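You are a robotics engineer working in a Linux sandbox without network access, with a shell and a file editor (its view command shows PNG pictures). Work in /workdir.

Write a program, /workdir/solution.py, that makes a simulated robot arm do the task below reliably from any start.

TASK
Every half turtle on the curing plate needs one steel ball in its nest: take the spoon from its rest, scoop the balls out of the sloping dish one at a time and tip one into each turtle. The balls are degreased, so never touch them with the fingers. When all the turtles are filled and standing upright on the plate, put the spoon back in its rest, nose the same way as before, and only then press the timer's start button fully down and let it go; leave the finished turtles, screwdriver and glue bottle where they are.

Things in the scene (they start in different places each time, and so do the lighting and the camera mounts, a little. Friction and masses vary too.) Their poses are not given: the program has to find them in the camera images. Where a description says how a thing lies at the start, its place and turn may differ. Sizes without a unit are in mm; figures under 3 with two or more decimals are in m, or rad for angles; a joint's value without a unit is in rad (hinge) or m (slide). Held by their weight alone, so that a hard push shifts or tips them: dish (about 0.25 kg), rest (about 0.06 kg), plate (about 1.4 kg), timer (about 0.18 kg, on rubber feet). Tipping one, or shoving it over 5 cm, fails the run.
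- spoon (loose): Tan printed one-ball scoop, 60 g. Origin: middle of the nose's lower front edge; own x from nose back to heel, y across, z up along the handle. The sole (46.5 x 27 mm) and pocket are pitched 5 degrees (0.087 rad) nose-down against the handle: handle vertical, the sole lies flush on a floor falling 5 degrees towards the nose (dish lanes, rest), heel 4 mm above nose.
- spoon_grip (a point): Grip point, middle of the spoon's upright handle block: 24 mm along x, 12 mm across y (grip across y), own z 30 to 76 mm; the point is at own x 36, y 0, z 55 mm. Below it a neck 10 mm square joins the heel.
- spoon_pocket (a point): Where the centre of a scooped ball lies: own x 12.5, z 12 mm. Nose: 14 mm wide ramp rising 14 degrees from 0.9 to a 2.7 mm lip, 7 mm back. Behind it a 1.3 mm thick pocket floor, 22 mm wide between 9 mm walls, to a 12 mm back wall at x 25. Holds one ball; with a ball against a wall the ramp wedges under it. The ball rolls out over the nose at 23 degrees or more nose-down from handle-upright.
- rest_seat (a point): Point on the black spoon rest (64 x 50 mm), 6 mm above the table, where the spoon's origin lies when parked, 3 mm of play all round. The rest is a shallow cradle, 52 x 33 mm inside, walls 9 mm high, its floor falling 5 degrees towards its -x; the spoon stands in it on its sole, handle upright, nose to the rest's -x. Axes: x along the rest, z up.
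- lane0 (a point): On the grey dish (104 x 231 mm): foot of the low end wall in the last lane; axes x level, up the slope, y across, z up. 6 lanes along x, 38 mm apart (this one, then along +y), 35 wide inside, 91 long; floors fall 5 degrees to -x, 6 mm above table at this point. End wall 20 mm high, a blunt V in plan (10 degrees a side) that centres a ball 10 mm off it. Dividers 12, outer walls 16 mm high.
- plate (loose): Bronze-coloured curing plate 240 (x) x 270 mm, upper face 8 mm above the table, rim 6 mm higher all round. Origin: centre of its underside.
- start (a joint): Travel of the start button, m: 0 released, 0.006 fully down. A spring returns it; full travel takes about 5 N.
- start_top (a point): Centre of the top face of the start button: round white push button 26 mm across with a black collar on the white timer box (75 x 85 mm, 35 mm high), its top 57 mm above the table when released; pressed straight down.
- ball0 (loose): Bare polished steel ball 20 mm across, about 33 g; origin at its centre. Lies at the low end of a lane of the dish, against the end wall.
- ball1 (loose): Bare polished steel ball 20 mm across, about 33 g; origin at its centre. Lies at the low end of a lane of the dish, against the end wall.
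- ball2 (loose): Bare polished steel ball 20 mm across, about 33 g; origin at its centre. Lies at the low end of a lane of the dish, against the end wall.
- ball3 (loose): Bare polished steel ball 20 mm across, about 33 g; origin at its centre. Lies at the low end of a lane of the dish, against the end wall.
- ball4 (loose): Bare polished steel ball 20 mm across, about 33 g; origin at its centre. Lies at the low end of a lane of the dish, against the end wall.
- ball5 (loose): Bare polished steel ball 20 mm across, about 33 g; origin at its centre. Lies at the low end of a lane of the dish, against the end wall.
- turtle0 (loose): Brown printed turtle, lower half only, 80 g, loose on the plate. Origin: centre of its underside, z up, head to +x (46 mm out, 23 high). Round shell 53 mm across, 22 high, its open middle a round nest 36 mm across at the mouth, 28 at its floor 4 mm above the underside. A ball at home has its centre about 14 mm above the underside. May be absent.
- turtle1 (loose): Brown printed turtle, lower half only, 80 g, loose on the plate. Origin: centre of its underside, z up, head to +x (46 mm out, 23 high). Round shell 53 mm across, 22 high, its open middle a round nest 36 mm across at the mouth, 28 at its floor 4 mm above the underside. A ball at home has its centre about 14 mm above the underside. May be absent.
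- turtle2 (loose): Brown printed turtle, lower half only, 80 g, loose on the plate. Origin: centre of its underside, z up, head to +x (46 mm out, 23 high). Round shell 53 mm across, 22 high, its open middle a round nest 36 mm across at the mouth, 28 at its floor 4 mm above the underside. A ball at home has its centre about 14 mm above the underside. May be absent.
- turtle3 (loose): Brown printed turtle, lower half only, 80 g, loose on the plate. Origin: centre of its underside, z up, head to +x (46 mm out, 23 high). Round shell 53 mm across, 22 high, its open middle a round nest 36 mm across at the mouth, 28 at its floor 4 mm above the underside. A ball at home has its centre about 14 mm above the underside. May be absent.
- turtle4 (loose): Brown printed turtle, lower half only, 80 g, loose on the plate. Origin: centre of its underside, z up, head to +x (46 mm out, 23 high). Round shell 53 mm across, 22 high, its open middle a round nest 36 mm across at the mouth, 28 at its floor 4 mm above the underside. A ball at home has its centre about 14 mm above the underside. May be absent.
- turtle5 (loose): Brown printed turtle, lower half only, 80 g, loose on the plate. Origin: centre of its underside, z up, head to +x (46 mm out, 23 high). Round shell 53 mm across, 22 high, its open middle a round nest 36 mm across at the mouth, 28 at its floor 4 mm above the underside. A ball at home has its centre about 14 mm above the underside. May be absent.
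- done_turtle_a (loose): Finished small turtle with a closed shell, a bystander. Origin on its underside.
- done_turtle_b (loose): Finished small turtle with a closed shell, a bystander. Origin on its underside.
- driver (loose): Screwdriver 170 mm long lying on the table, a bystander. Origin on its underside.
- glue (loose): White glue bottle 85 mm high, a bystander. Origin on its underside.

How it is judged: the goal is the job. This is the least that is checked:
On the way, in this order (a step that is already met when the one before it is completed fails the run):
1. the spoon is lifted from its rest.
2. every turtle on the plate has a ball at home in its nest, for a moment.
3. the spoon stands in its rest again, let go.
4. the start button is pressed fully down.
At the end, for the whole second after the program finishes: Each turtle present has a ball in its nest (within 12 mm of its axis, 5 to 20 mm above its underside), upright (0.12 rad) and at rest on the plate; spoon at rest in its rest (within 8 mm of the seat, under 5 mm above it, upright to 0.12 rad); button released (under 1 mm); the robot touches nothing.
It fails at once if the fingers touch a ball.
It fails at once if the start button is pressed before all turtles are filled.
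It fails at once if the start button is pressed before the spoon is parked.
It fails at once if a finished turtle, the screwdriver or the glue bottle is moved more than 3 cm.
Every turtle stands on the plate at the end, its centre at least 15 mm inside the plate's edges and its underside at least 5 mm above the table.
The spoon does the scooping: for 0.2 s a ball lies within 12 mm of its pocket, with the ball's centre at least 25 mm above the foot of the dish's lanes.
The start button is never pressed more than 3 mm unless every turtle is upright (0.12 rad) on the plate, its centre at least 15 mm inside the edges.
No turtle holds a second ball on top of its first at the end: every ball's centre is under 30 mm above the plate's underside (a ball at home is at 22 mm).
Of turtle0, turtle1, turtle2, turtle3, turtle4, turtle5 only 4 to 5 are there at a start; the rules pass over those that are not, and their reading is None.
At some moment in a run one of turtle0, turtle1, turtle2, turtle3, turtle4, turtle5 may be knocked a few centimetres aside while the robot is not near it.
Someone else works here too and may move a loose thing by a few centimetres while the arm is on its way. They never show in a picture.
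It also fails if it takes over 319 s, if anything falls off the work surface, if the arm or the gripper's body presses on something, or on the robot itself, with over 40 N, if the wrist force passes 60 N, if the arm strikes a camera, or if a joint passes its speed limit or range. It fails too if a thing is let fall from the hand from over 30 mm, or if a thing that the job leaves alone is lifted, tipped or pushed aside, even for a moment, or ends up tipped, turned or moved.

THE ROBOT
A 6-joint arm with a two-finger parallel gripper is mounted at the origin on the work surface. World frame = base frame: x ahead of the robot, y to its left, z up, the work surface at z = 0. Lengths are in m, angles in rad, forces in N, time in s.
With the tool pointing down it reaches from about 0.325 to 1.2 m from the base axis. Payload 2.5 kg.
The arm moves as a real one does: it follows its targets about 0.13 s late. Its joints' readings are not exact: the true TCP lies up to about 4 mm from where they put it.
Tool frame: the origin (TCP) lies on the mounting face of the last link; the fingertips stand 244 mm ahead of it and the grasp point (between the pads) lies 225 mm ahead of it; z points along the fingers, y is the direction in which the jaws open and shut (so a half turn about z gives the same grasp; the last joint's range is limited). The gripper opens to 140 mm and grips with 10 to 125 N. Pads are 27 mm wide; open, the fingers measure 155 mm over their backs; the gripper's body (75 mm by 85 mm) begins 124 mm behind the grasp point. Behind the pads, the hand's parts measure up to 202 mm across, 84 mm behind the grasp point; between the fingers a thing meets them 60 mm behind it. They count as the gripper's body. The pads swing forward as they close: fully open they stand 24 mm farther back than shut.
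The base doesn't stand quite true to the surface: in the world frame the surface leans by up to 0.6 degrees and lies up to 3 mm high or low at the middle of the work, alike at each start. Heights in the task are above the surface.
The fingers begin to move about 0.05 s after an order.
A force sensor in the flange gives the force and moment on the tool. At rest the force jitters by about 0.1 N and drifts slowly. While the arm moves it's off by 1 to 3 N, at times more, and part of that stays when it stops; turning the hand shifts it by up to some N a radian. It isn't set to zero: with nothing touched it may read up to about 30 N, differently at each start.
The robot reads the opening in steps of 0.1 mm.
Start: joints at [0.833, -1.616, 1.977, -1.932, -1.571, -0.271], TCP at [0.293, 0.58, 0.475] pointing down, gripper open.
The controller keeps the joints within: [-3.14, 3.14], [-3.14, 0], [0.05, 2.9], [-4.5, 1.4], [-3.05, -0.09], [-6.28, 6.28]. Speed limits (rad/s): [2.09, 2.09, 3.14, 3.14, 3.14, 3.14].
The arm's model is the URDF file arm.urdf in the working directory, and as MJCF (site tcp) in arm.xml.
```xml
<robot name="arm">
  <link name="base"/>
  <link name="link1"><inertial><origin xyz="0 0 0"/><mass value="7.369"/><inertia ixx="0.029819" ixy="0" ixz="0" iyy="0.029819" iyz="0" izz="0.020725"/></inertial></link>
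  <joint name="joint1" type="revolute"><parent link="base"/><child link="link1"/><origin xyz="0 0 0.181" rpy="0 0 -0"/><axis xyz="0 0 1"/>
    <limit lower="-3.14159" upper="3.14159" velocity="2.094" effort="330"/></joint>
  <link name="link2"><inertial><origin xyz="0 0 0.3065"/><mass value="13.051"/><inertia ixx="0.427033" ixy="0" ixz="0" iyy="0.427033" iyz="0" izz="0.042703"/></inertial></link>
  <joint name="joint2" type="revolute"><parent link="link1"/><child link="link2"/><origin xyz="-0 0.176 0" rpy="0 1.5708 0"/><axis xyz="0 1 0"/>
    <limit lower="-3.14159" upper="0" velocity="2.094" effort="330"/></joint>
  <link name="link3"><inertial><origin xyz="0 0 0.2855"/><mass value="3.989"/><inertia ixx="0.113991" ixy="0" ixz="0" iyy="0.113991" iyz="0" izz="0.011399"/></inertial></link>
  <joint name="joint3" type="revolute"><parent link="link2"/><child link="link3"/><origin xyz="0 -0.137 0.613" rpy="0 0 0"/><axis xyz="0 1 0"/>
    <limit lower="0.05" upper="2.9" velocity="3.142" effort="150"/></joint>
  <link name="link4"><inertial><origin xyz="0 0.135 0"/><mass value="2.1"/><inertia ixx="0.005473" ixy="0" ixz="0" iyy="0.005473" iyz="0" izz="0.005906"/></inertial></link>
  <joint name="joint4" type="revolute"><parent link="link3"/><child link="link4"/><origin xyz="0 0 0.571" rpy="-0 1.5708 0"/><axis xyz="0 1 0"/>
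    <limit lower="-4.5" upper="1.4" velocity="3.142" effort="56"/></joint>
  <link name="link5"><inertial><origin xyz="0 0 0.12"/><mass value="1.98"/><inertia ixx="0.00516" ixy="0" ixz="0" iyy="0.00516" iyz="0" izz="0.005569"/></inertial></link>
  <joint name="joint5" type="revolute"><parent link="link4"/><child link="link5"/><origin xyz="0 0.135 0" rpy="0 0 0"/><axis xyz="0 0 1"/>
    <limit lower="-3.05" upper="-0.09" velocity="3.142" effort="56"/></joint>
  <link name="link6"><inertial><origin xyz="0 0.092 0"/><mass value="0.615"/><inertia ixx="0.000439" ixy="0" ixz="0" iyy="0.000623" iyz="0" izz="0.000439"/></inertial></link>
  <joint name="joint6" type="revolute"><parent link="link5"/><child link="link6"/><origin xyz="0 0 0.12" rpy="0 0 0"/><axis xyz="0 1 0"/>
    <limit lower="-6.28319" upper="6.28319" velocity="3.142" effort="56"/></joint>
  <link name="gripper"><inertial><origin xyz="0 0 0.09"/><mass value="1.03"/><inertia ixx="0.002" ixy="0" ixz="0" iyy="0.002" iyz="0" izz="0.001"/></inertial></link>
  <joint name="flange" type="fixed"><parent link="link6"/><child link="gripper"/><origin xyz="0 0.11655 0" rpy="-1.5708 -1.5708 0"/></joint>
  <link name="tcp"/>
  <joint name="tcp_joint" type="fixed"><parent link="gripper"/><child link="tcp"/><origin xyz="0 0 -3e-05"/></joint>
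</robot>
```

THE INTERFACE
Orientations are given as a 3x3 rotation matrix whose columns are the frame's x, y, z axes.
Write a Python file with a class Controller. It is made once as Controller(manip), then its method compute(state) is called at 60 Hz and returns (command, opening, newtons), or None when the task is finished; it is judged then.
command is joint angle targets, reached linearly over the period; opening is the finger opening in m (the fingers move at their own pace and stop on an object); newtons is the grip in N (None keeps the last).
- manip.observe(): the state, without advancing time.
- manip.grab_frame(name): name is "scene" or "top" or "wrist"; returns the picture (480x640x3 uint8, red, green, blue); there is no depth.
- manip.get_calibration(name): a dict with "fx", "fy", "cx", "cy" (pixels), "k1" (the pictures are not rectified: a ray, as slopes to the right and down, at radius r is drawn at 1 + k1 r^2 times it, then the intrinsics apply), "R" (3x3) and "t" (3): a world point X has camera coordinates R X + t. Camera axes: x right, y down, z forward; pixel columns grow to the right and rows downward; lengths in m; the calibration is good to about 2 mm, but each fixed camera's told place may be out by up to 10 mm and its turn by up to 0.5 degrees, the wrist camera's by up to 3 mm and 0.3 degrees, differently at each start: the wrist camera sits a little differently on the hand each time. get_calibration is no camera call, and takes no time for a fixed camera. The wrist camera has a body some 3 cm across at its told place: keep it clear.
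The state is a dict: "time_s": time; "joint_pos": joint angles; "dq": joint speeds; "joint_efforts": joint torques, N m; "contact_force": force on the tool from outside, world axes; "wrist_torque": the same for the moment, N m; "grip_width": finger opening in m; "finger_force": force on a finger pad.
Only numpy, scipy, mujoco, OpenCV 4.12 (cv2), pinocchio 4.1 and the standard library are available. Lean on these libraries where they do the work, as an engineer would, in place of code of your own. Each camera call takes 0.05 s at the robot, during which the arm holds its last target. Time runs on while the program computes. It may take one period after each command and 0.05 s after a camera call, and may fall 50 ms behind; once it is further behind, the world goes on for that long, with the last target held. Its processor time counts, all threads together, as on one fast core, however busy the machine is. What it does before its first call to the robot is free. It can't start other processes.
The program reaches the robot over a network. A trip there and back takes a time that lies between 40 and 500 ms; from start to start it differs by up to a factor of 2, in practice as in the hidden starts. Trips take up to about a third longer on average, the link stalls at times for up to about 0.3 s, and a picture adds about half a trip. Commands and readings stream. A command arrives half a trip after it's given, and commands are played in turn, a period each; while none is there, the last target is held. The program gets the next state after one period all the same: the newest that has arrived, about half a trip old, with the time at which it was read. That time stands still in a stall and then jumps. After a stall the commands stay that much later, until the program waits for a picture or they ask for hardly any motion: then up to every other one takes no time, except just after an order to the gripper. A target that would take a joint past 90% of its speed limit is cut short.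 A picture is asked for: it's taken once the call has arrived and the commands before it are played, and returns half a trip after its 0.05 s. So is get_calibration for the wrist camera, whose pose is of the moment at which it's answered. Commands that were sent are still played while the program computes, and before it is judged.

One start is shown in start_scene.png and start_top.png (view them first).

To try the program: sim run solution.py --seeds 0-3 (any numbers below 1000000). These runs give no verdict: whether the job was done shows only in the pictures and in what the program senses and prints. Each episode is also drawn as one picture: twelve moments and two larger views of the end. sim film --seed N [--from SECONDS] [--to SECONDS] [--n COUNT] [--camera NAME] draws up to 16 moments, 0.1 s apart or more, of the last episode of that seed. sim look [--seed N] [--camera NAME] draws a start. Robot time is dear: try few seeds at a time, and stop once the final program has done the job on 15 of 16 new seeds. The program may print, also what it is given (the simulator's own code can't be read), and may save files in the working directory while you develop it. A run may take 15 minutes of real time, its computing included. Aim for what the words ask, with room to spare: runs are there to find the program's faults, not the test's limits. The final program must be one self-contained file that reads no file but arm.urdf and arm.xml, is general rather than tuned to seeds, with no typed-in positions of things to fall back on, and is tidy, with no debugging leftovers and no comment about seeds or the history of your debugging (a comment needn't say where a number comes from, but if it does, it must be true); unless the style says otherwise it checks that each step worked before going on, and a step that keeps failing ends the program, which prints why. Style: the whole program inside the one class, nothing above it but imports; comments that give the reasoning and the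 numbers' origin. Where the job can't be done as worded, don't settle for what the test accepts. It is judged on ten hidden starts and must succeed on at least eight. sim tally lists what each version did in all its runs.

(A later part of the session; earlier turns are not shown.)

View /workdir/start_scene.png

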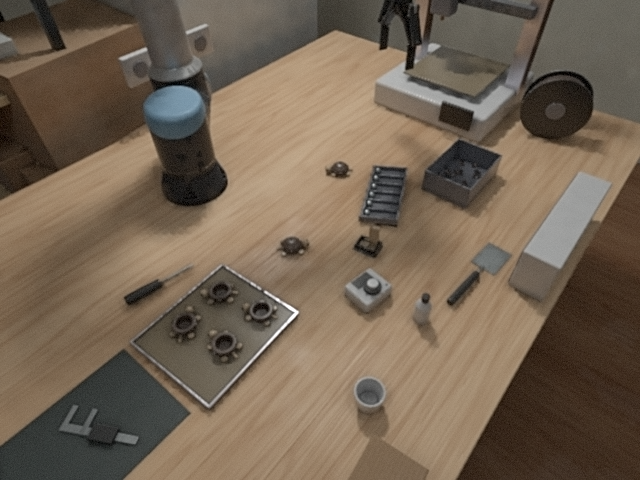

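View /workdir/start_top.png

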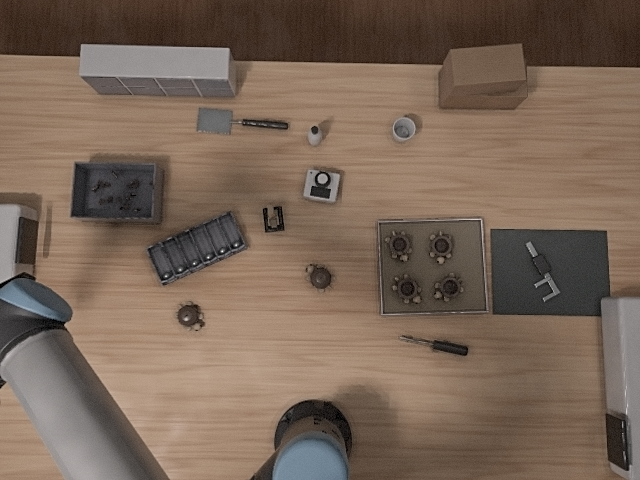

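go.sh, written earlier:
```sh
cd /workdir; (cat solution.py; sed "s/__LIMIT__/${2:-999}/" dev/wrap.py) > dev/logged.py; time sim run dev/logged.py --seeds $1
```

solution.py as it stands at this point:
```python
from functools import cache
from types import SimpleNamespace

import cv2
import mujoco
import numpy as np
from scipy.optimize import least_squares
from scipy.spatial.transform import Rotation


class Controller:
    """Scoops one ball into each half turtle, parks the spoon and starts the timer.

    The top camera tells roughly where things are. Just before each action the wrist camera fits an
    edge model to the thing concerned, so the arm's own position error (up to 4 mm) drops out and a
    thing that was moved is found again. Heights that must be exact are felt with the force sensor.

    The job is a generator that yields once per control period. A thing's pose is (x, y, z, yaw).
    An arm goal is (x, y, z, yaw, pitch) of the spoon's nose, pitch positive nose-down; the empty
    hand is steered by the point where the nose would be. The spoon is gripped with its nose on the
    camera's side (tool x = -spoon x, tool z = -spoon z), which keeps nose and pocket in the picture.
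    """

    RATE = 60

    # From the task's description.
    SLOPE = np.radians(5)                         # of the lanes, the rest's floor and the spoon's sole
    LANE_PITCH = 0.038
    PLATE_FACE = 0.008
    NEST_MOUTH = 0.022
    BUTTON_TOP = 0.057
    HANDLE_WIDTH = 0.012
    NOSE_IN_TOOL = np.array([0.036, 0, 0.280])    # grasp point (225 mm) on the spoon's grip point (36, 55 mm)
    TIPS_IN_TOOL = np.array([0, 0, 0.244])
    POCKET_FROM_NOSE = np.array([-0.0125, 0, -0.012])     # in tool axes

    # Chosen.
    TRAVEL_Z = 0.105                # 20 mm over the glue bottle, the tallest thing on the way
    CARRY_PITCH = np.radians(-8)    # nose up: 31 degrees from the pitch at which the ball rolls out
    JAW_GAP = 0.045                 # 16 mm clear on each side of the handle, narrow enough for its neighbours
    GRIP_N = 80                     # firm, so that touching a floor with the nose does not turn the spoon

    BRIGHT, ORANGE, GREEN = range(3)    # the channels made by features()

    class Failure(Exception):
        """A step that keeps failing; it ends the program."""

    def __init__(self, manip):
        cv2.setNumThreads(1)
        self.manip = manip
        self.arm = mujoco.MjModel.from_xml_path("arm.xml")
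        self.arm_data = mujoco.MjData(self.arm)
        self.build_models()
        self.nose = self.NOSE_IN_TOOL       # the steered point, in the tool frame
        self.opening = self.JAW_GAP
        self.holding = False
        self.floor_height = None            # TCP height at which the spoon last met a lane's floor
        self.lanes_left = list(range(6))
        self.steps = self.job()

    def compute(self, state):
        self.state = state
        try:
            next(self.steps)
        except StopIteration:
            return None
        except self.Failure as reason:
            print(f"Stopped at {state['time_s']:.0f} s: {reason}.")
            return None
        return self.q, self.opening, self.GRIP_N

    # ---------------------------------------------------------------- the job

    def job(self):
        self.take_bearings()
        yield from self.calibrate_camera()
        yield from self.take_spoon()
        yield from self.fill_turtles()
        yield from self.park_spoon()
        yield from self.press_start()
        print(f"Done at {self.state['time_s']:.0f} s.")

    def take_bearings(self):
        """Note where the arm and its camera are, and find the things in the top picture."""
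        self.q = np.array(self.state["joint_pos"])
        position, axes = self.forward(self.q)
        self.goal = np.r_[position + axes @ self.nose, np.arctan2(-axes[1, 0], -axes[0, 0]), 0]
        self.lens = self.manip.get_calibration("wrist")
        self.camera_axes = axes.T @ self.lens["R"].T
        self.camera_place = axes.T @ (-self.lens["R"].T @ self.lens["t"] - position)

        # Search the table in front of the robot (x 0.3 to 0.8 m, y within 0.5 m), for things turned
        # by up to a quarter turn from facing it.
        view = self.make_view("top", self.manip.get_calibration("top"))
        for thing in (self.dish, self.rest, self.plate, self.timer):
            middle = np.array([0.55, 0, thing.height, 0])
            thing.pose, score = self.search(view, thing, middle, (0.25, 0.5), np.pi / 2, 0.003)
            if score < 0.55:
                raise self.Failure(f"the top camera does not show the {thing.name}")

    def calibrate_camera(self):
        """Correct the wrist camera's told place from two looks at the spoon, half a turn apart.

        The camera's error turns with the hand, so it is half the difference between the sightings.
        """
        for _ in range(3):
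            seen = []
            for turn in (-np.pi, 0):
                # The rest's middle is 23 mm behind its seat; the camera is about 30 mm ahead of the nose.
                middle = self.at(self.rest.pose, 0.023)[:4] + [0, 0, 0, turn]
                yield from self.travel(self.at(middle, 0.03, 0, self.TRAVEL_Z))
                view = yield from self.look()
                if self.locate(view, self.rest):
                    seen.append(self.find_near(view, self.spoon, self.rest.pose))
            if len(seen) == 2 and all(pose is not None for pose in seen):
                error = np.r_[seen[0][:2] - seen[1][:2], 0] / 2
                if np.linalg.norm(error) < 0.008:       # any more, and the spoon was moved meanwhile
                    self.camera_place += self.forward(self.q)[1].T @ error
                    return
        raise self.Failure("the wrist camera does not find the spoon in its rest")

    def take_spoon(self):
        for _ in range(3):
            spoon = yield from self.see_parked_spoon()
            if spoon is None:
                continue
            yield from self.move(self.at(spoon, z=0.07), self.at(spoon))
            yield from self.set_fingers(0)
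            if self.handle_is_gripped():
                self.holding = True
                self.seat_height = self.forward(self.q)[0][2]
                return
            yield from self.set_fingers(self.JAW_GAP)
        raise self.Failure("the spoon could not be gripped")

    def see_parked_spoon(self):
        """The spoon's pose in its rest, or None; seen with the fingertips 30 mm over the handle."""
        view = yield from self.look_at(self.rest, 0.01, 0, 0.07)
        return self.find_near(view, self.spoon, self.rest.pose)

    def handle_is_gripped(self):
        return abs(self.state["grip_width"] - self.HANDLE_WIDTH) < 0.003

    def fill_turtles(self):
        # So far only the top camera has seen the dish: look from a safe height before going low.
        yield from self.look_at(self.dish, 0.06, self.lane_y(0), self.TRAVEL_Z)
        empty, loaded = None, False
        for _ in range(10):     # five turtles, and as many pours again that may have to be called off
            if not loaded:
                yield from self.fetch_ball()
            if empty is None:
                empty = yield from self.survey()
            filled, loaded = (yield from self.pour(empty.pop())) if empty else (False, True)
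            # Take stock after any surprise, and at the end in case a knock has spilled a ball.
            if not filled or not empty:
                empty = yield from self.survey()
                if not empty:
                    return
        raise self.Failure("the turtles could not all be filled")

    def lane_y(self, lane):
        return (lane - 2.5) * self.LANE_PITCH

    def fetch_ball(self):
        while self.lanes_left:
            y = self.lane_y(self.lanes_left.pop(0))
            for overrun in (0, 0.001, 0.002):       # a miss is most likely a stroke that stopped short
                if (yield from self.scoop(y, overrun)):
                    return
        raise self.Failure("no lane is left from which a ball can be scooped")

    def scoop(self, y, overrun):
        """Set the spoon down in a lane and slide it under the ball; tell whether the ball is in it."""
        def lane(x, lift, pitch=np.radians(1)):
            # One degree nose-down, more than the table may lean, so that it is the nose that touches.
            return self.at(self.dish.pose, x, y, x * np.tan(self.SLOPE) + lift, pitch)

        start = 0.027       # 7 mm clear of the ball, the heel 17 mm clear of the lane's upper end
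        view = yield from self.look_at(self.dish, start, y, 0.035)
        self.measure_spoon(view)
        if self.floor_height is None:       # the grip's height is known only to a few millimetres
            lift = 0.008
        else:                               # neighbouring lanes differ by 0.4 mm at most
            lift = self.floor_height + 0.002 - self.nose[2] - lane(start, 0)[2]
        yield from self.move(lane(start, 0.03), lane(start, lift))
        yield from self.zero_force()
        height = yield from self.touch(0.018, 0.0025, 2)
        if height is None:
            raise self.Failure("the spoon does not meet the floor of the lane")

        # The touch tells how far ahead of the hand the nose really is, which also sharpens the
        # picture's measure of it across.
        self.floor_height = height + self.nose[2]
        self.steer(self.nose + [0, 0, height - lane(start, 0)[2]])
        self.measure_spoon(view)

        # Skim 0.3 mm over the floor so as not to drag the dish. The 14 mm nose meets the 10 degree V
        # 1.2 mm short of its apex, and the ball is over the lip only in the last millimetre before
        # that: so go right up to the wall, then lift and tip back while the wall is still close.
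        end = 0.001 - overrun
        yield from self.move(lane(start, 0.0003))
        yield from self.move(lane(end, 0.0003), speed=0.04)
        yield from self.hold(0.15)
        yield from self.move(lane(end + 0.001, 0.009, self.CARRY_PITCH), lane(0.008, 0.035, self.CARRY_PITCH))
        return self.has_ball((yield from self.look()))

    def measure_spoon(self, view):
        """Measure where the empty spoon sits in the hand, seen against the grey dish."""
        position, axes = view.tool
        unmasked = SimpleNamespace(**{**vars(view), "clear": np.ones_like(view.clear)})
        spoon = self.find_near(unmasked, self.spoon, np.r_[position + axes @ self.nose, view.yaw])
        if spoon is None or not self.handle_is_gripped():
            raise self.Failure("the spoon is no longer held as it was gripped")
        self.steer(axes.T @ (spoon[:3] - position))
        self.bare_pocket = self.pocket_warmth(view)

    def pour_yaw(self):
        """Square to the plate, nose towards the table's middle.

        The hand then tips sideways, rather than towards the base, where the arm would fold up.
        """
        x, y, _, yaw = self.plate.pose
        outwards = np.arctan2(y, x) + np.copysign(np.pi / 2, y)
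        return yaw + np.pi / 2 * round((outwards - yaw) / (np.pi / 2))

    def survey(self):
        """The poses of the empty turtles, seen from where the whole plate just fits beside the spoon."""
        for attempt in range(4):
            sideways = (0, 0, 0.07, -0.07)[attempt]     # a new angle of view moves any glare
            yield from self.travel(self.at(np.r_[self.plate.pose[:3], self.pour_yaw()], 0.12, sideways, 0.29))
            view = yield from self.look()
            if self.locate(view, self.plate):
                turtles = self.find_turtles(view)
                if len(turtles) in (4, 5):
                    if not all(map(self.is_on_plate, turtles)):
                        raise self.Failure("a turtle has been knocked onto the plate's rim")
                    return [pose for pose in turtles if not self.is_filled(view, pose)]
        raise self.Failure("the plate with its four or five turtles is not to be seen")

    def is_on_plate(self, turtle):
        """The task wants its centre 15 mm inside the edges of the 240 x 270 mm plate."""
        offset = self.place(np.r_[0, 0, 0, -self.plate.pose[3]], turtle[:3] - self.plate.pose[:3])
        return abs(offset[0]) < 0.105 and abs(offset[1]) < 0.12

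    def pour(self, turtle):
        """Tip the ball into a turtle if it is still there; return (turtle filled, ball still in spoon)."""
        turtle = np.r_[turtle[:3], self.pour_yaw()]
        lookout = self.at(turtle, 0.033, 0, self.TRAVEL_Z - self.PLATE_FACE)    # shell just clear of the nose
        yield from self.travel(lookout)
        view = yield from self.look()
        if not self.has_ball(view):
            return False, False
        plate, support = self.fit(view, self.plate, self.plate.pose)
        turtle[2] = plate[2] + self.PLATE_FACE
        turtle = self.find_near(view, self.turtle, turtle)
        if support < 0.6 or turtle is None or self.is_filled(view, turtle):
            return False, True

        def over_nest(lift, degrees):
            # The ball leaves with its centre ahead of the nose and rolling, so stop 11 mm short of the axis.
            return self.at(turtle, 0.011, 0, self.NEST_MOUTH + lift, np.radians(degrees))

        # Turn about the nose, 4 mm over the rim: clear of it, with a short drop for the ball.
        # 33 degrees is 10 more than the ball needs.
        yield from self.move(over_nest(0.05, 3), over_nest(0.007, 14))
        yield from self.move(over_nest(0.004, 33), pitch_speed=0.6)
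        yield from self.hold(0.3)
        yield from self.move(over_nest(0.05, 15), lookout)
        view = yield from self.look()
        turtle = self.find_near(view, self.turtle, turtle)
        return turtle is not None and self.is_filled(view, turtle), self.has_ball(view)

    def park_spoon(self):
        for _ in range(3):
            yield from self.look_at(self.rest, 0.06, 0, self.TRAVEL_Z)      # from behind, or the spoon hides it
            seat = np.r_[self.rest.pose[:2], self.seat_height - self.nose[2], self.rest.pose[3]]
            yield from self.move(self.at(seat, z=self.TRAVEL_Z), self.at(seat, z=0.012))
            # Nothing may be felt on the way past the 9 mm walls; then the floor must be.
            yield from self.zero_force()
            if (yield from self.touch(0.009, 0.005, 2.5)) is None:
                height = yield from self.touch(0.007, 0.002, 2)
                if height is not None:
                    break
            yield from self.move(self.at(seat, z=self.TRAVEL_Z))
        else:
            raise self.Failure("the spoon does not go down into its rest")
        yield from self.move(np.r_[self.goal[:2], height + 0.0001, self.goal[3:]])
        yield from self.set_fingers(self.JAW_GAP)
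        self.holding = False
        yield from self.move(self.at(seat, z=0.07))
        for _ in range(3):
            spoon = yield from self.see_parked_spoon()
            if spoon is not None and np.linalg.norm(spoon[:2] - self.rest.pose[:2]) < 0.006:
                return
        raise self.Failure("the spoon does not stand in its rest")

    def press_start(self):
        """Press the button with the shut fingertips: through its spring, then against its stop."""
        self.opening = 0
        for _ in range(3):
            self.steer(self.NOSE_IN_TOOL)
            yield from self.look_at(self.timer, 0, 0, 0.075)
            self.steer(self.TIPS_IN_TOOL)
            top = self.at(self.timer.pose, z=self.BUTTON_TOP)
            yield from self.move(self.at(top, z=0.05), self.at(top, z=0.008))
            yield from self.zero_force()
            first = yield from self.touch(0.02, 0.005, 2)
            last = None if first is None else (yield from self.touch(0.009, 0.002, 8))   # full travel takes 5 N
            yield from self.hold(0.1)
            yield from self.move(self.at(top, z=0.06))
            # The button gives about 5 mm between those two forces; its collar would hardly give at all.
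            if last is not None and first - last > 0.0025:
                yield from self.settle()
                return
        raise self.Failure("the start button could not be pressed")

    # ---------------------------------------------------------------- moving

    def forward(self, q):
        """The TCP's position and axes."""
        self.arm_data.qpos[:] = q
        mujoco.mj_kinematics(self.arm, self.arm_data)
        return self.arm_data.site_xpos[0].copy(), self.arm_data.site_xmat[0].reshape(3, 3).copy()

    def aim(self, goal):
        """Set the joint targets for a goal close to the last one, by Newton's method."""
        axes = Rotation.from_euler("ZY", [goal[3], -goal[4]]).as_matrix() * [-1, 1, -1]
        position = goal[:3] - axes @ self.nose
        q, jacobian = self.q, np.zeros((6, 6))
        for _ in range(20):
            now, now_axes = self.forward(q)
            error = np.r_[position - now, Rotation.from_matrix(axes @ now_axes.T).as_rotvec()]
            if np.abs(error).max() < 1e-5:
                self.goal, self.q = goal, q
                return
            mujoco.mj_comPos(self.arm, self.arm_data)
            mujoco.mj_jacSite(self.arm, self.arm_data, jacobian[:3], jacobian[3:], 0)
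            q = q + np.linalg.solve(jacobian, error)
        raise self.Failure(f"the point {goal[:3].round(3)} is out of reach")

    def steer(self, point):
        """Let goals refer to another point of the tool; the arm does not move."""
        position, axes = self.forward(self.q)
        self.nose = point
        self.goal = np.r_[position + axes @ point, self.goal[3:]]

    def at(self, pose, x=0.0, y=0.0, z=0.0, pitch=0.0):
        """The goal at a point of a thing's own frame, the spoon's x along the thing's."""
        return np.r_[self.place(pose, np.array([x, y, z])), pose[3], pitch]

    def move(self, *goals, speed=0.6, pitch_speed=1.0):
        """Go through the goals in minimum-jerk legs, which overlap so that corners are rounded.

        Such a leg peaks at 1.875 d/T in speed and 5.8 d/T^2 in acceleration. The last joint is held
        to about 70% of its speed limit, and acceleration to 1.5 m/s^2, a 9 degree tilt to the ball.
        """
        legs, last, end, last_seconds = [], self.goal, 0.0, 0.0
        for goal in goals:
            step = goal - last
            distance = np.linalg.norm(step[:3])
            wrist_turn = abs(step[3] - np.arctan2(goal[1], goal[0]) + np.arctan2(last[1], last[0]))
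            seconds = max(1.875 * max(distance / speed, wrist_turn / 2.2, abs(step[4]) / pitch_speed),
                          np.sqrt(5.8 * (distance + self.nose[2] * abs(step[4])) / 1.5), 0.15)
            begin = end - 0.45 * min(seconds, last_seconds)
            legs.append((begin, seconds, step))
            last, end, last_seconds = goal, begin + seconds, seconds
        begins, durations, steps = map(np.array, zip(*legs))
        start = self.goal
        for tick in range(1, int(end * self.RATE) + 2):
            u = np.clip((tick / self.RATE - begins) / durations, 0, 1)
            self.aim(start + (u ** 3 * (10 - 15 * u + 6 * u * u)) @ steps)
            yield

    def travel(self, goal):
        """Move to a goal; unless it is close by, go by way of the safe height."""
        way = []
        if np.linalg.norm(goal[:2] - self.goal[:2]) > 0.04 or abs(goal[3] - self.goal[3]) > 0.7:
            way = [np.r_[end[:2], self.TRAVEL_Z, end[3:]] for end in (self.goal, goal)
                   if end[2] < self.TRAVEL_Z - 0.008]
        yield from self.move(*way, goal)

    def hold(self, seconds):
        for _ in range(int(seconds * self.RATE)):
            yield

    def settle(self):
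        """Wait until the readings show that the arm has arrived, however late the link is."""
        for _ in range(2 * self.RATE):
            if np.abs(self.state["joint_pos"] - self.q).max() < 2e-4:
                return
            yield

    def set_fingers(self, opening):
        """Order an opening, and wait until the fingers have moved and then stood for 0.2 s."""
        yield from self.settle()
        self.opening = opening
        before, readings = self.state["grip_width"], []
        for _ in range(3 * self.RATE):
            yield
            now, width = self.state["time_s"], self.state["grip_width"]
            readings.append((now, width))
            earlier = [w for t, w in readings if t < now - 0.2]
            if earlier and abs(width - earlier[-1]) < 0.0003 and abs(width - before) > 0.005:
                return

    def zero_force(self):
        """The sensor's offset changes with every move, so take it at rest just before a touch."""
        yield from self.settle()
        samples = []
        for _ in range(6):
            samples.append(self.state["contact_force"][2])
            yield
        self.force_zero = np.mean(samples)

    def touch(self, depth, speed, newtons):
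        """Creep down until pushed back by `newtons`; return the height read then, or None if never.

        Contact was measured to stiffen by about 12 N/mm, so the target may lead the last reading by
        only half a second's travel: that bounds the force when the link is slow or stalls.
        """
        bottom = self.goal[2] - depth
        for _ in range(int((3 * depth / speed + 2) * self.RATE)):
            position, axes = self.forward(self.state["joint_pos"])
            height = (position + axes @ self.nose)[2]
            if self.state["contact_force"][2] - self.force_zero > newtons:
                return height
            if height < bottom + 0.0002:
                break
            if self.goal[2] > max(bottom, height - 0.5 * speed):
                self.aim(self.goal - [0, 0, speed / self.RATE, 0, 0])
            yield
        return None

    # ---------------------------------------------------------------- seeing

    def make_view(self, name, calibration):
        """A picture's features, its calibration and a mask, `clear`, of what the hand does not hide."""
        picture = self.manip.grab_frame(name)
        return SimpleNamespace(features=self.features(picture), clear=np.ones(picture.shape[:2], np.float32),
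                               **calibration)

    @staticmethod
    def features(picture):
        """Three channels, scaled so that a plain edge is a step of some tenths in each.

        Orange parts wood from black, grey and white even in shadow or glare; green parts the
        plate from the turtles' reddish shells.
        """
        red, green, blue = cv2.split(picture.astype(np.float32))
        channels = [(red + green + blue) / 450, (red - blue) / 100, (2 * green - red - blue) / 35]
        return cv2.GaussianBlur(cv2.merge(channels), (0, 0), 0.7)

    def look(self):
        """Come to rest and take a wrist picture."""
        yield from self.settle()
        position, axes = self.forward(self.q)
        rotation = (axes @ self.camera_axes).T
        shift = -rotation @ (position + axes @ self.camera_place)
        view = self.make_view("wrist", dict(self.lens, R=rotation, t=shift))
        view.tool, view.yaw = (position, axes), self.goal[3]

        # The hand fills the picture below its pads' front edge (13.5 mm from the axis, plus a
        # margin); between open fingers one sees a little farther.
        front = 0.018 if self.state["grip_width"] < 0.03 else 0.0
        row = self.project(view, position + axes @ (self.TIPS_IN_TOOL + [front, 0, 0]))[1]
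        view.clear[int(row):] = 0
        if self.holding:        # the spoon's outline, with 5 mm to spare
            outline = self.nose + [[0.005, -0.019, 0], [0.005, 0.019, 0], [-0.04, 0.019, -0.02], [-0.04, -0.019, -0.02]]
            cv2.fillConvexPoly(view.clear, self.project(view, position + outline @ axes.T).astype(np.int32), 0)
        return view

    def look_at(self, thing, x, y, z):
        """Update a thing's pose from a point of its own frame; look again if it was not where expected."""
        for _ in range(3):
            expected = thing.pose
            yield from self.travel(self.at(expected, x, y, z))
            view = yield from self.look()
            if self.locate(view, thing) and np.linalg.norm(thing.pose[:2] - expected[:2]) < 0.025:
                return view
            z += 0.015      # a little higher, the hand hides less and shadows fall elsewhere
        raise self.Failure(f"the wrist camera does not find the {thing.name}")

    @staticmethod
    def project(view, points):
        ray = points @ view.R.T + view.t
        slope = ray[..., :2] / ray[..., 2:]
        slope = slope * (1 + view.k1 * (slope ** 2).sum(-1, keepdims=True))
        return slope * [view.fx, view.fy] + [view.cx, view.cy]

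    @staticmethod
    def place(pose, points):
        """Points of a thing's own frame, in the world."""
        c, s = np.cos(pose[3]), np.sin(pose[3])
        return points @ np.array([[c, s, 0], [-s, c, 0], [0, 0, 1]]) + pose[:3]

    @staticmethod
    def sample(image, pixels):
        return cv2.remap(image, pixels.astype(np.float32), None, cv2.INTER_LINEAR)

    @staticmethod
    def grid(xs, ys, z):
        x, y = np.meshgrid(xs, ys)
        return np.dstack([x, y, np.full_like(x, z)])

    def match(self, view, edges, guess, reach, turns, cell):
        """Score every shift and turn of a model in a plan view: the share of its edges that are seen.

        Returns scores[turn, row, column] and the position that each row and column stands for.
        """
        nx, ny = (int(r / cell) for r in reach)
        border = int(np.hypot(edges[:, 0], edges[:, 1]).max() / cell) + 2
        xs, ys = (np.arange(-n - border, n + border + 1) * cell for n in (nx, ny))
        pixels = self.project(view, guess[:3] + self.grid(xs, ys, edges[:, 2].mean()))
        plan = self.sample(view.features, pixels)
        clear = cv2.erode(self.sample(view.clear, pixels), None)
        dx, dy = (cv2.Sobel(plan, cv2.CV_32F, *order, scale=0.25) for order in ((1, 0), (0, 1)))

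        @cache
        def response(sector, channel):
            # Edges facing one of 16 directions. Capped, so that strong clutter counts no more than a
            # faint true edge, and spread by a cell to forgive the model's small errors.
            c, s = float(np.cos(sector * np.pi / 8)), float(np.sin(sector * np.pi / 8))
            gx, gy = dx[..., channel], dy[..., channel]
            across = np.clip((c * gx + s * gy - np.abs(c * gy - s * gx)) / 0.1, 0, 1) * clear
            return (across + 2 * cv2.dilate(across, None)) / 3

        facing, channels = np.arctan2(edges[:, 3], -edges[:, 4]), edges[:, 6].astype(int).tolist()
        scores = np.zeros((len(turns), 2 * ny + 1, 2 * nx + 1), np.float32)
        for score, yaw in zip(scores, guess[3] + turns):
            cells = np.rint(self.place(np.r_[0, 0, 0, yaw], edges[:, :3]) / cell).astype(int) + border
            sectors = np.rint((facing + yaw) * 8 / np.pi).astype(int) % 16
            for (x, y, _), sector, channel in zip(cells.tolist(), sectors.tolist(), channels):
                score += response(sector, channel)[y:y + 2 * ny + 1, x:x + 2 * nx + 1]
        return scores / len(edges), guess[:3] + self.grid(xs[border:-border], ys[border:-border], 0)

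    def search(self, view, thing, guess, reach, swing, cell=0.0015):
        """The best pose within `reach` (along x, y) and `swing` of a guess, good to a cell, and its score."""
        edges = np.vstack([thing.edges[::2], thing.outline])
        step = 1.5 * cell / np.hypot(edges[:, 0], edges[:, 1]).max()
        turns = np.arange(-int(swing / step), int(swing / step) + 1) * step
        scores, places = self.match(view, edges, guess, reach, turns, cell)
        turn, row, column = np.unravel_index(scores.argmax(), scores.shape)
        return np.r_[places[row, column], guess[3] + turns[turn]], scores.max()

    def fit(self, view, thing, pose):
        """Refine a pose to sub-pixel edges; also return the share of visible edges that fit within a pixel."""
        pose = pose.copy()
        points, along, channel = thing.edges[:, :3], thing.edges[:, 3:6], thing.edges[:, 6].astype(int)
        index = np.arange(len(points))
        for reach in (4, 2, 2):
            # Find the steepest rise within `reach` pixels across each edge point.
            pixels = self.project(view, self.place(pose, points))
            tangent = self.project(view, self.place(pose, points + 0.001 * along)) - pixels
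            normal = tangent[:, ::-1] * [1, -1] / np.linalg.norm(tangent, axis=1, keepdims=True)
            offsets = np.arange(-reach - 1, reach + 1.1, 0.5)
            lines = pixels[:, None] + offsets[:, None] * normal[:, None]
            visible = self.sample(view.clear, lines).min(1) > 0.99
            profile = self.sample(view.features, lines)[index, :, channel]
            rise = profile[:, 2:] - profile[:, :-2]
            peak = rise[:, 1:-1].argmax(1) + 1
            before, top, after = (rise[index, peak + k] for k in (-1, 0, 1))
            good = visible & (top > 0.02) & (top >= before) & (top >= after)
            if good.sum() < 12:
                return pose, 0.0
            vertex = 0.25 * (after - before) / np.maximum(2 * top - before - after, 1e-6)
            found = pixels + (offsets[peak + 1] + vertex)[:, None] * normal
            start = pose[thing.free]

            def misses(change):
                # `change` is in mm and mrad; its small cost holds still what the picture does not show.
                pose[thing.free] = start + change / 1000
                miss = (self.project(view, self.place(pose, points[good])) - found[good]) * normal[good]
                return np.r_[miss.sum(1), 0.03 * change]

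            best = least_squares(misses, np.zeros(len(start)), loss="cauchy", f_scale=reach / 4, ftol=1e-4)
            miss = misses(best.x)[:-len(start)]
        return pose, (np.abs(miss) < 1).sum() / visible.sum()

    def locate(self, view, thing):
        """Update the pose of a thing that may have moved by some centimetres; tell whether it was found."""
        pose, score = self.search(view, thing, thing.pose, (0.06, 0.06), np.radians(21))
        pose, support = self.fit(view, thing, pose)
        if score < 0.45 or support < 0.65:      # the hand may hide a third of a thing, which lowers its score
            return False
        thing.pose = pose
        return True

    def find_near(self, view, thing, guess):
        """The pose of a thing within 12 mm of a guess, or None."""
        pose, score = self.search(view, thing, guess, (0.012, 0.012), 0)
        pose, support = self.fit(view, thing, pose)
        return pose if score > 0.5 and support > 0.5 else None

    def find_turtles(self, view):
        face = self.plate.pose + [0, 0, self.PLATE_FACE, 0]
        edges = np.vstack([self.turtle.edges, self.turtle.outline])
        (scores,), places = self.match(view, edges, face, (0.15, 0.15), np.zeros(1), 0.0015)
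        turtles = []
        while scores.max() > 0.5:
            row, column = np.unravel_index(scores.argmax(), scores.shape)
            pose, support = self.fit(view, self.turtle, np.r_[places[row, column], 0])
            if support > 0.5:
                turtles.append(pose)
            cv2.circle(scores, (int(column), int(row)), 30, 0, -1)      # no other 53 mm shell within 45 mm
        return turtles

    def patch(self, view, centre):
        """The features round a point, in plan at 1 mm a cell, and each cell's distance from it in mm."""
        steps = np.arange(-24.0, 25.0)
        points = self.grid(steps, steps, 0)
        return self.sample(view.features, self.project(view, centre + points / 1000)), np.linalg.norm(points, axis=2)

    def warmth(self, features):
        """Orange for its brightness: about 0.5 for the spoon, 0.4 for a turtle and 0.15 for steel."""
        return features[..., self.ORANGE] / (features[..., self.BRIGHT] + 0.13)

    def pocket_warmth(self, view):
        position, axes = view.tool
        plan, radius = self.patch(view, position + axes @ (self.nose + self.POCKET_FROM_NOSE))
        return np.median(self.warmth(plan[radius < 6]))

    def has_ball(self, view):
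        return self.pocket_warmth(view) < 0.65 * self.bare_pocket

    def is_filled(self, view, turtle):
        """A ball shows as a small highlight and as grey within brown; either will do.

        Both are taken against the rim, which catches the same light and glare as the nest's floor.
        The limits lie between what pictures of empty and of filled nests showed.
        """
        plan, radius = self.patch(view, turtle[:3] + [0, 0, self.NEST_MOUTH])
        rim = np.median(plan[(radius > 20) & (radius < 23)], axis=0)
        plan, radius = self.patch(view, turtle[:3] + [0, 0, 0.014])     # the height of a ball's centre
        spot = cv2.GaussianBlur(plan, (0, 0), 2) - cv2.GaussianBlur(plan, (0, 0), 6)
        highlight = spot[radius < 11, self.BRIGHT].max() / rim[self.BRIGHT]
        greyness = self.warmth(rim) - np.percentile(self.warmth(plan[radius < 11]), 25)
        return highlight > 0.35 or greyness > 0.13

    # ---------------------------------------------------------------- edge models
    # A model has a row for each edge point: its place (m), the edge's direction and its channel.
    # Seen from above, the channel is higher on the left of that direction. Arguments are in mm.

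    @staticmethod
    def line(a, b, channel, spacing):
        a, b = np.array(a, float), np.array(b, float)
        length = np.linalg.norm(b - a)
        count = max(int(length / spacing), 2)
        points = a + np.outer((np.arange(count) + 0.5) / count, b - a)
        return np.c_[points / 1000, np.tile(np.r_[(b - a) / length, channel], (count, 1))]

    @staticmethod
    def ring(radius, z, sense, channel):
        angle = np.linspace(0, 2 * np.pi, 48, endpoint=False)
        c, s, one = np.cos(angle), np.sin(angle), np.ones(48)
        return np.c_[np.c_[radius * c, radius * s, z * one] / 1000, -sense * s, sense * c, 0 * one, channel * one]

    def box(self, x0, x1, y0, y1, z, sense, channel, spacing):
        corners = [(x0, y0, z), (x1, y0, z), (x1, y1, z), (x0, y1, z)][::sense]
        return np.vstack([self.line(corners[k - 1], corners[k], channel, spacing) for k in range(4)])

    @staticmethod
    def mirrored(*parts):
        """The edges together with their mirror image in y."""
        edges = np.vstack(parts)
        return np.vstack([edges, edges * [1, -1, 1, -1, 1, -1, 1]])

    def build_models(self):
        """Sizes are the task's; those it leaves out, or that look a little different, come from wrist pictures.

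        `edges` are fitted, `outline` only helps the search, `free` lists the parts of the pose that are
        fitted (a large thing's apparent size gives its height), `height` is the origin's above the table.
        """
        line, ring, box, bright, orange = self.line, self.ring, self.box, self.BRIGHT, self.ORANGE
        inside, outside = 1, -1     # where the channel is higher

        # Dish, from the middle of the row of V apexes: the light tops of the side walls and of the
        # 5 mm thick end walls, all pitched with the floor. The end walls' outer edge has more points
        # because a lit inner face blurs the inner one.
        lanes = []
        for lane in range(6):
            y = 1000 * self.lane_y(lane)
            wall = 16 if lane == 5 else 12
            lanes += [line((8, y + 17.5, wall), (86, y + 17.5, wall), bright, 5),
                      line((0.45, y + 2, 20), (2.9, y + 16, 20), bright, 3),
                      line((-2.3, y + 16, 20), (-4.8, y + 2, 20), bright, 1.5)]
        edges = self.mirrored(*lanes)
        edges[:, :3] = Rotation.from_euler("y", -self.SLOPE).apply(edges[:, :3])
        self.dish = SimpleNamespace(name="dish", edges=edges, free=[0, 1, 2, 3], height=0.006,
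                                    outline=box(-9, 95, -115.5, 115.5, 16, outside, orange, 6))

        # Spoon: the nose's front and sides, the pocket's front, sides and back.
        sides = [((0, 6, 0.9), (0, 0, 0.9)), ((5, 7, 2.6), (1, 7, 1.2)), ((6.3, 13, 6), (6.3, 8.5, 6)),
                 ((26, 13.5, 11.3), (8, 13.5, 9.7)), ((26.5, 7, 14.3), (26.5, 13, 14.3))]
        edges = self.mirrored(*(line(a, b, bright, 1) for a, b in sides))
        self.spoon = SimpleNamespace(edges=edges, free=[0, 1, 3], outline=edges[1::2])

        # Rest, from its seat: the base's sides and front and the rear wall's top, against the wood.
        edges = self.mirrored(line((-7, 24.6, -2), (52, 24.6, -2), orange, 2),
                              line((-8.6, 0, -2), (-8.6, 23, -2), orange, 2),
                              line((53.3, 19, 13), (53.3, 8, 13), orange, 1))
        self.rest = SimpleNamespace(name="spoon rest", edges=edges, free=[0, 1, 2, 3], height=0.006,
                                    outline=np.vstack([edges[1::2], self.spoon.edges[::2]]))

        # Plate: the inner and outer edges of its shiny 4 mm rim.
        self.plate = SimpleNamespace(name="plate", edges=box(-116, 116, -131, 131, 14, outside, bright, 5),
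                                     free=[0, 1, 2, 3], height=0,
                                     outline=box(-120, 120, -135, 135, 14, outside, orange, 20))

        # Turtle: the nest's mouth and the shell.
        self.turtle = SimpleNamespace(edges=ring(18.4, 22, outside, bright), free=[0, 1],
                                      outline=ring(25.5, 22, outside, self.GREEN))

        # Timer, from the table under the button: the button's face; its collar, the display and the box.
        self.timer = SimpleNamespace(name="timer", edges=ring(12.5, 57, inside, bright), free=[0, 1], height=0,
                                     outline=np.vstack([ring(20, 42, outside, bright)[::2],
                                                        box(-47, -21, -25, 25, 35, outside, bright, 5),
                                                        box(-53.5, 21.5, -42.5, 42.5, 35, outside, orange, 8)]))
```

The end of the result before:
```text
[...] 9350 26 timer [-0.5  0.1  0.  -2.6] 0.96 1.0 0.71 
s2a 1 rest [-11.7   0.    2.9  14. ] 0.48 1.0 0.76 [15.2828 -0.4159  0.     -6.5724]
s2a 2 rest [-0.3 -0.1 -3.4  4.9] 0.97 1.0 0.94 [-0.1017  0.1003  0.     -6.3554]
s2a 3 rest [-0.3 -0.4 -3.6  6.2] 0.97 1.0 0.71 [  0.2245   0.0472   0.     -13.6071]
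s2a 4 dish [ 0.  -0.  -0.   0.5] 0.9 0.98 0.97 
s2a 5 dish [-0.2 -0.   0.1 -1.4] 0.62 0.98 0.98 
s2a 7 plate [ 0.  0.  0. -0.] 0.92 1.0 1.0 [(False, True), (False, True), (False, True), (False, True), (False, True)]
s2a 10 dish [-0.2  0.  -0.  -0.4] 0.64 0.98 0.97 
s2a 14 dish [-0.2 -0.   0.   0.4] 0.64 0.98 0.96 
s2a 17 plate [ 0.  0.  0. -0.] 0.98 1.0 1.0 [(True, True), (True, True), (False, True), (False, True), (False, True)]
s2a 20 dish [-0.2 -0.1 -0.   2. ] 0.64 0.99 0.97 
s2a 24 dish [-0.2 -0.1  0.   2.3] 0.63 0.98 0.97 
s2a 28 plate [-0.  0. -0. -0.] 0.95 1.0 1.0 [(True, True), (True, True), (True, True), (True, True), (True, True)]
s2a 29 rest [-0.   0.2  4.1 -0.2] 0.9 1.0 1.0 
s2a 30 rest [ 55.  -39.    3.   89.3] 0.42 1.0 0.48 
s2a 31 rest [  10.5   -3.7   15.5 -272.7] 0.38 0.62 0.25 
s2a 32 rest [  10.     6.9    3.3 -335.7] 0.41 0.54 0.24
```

```bash
cd /workdir; sed -i 's/            lift = 0.008$/            lift = 0.01/; s/self.touch(0.018, 0.0025, 2)/self.touch(0.02, 0.0025, 2)/' solution.py; mkdir -p old; mv d/9331* d/9350* old/
cat > dev/sum.py <<'E'
import pickle,sys,glob,re,numpy as np
np.set_printoptions(precision=2,suppress=True,linewidth=170)
for f in sorted(glob.glob('d/*.txt')):
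    V,L=pickle.load(open(f[:-3]+'pk','rb')); T=open(f).read().splitlines()
    print('==',f,'t',L[-1,0].round(),'wall',T[-1].split()[1],'views',len(V),'nose',L[-1-len(L)//4,25:28]*1e3)
    ph=L[:,-1]; cut=np.flatnonzero(np.diff(ph))+1; o={}
    for S in np.split(L,cut):
        k=int(S[0,-1])
        if k<0: continue
        lo=S[S[:,3]<(.09 if k==4 else .05)]
        if len(lo): d=lo[:,18:21]-lo[0,18:21]; o.setdefault(['take','scoop','pour','park','press'][k],[]).append(round(float(np.linalg.norm(d,axis=1).max()),1))
    print('  F',o); m={}
    for l in T:
        w=l.split()
        if w[2] in('search','fit'): m.setdefault(w[2][0]+'_'+w[3],[]).append(float(w[-1]))
        if w[2]=='filled': m.setdefault('hl'+w[3],[]).append(float(w[-2])); m.setdefault('gr'+w[3],[]).append(float(w[-1]))
        if w[2]=='ball': m.setdefault('ball'+w[3],[]).append(float(w[-2])/float(w[-1]))
    print('  ',' '.join('%s %.2f'%(k,(max if k in('hlFalse','grFalse','ballTrue') else min)(v)) for k,v in sorted(m.items())))
    print('   touch',[(round(float(l.split()[4])*1e3,1),None if 'None' in l else round(float(l.split()[6])*1e3,1)) for l in T if 'TOUCH' in l])
    sp=[v for v in V if v.tag=='park_spoon' and len(v.items)>1]
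    if sp: print('   parked offset',(sp[-1].items[1][1]-sp[-1].items[0][1])*1e3,'rest moved',(sp[-1].items[0][1]-V[3].items[0][1])*1e3)
    D=[p for v in V if v.tag=='fetch_ball' for n,p,_ in v.items if n=='dish']
    if D: print('   dish moved',(D[-1]-D[0])*1e3, 'scoops',len(D),'surveys',sum(v.tag=='survey' for v in V))
E
bash dev/go.sh 4-7; python dev/sum.py
```

```text
seed 4: ran (95.32 s, 1.08 s of it while the program computed)
  peaks (forces smoothed over 0.04 s; joint_speed as a share of its limit): {'wrist_N': 15.55, 'joint_speed': 0.67}
  printed:
    Done at 94 s.
    log 9331
seed 5: ran (119.92 s, 1.1 s of it while the program computed)
  peaks (forces smoothed over 0.04 s; joint_speed as a share of its limit): {'wrist_N': 18.7, 'joint_speed': 0.67}; upsets: ['turtle5 knocked at 50.4 s']
  printed:
    Done at 118 s.
    log 1052
seed 6: ran (112.57 s, 1.71 s of it while the program computed)
  peaks (forces smoothed over 0.04 s; joint_speed as a share of its limit): {'wrist_N': 20.2, 'joint_speed': 0.68}; upsets: ['turtle0 knocked at 17.8 s']
  printed:
    Done at 111 s.
    log 7414
seed 7: ran (103.0 s, 1.32 s of it while the program computed)
  peaks (forces smoothed over 0.04 s; joint_speed as a share of its limit): {'wrist_N': 15.83, 'joint_speed': 0.67}; upsets: ['turtle1 knocked at 27.1 s']
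  printed:
    Done at 102 s.
    log 1052
seed 4 drawn, picture: /workdir/pics/film_10_4.png
seed 5 drawn, picture: /workdir/pics/film_10_5.png
seed 6 drawn, picture: /workdir/pics/film_10_6.png
seed 7 drawn, picture: /workdir/pics/film_10_7.png
4 run
== d/1052.txt t 118.0 wall 478 views 32 nose [ 36.26  -0.77 282.18]
  F {'take': [14.7], 'scoop': [10.2, 15.1, 12.9, 11.8, 13.0], 'pour': [4.6, 9.4, 0.4, 4.4, 8.8, 9.1], 'park': [10.5], 'press': [19.5]}
   ballFalse 1.01 ballTrue 0.34 f_dish 0.97 f_plate 1.00 f_rest 0.96 f_spoon 0.89 f_timer 1.00 f_turtle 0.21 grFalse 0.01 grTrue 0.25 hlFalse 0.11 hlTrue 0.74 s_dish 0.63 s_plate 0.84 s_rest 0.87 s_spoon 0.91 s_timer 0.91 s_turtle 0.20
   touch [(17.5, 6.7), (9.5, 7.6), (8.5, 6.6), (8.1, 6.2), (7.6, 5.7), (13.2, None), (4.1, 1.8), (65.0, 54.3), (52.5, 49.1)]
   parked offset [0.38 1.25 0.   3.47] rest moved [  0.2    0.26  -0.55 -10.78]
   dish moved [-2.31  0.31 -2.5   0.71] scoops 5 surveys 3
== d/7414.txt t 111.0 wall 505 views 30 nose [ 37.18  -0.16 281.  ]
  F {'take': [15.6], 'scoop': [9.3, 8.5, 12.1, 7.8, 8.3], 'pour': [2.8, 9.0, 9.1, 8.7, 8.9], 'park': [6.3], 'press': [21.1]}
   ballFalse 1.03 ballTrue 0.33 f_dish 1.00 f_plate 0.99 f_rest 1.00 f_spoon 0.86 f_timer 1.00 f_turtle 0.88 grFalse 0.02 grTrue 0.23 hlFalse 0.07 hlTrue 0.84 s_dish 0.63 s_plate 0.94 s_rest 0.81 s_spoon 0.96 s_timer 0.92 s_turtle 0.99
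   touch [(18.7, 8.8), (10.7, 8.6), (10.3, 8.3), (10.0, 7.9), (9.8, 7.8), (17.3, None), (8.2, 5.8), (65.0, 54.9), (53.0, 49.7)]
   parked offset [ 0.61  0.45  0.   -2.85] rest moved [ 0.5  -0.05  0.51 -1.82]
   dish moved [-1.08  0.86 -1.17 -0.17] scoops 5 surveys 2
== d/9331.txt t 94.0 wall 370 views 26 nose [ 36.62  -0.19 281.06]
  F {'take': [9.6], 'scoop': [5.4, 5.7, 7.5, 7.6], 'pour': [3.4, 6.3, 7.1, 7.3], 'park': [5.5], 'press': [16.4]}
   ballFalse 1.02 ballTrue 0.28 f_dish 1.00 f_plate 1.00 f_rest 0.99 f_spoon 0.95 f_timer 1.00 f_turtle 0.92 grFalse 0.00 grTrue 0.21 hlFalse 0.08 hlTrue 0.66 s_dish 0.62 s_plate 0.90 s_rest 0.90 s_spoon 0.94 s_timer 0.92 s_turtle 1.00
   touch [(14.1, 3.7), (6.1, 4.1), (5.5, 3.5), (5.1, 3.1), (12.4, None), (3.3, 0.9), (65.0, 54.8), (53.3, 50.0)]
   parked offset [0.84 0.56 0.   1.16] rest moved [ 0.38  0.14 -0.18 -3.6 ]
   dish moved [-0.68  0.53 -1.29  0.25] scoops 4 surveys 2

real	8m40.240s
user	0m0.083s
sys	0m0.014s
```

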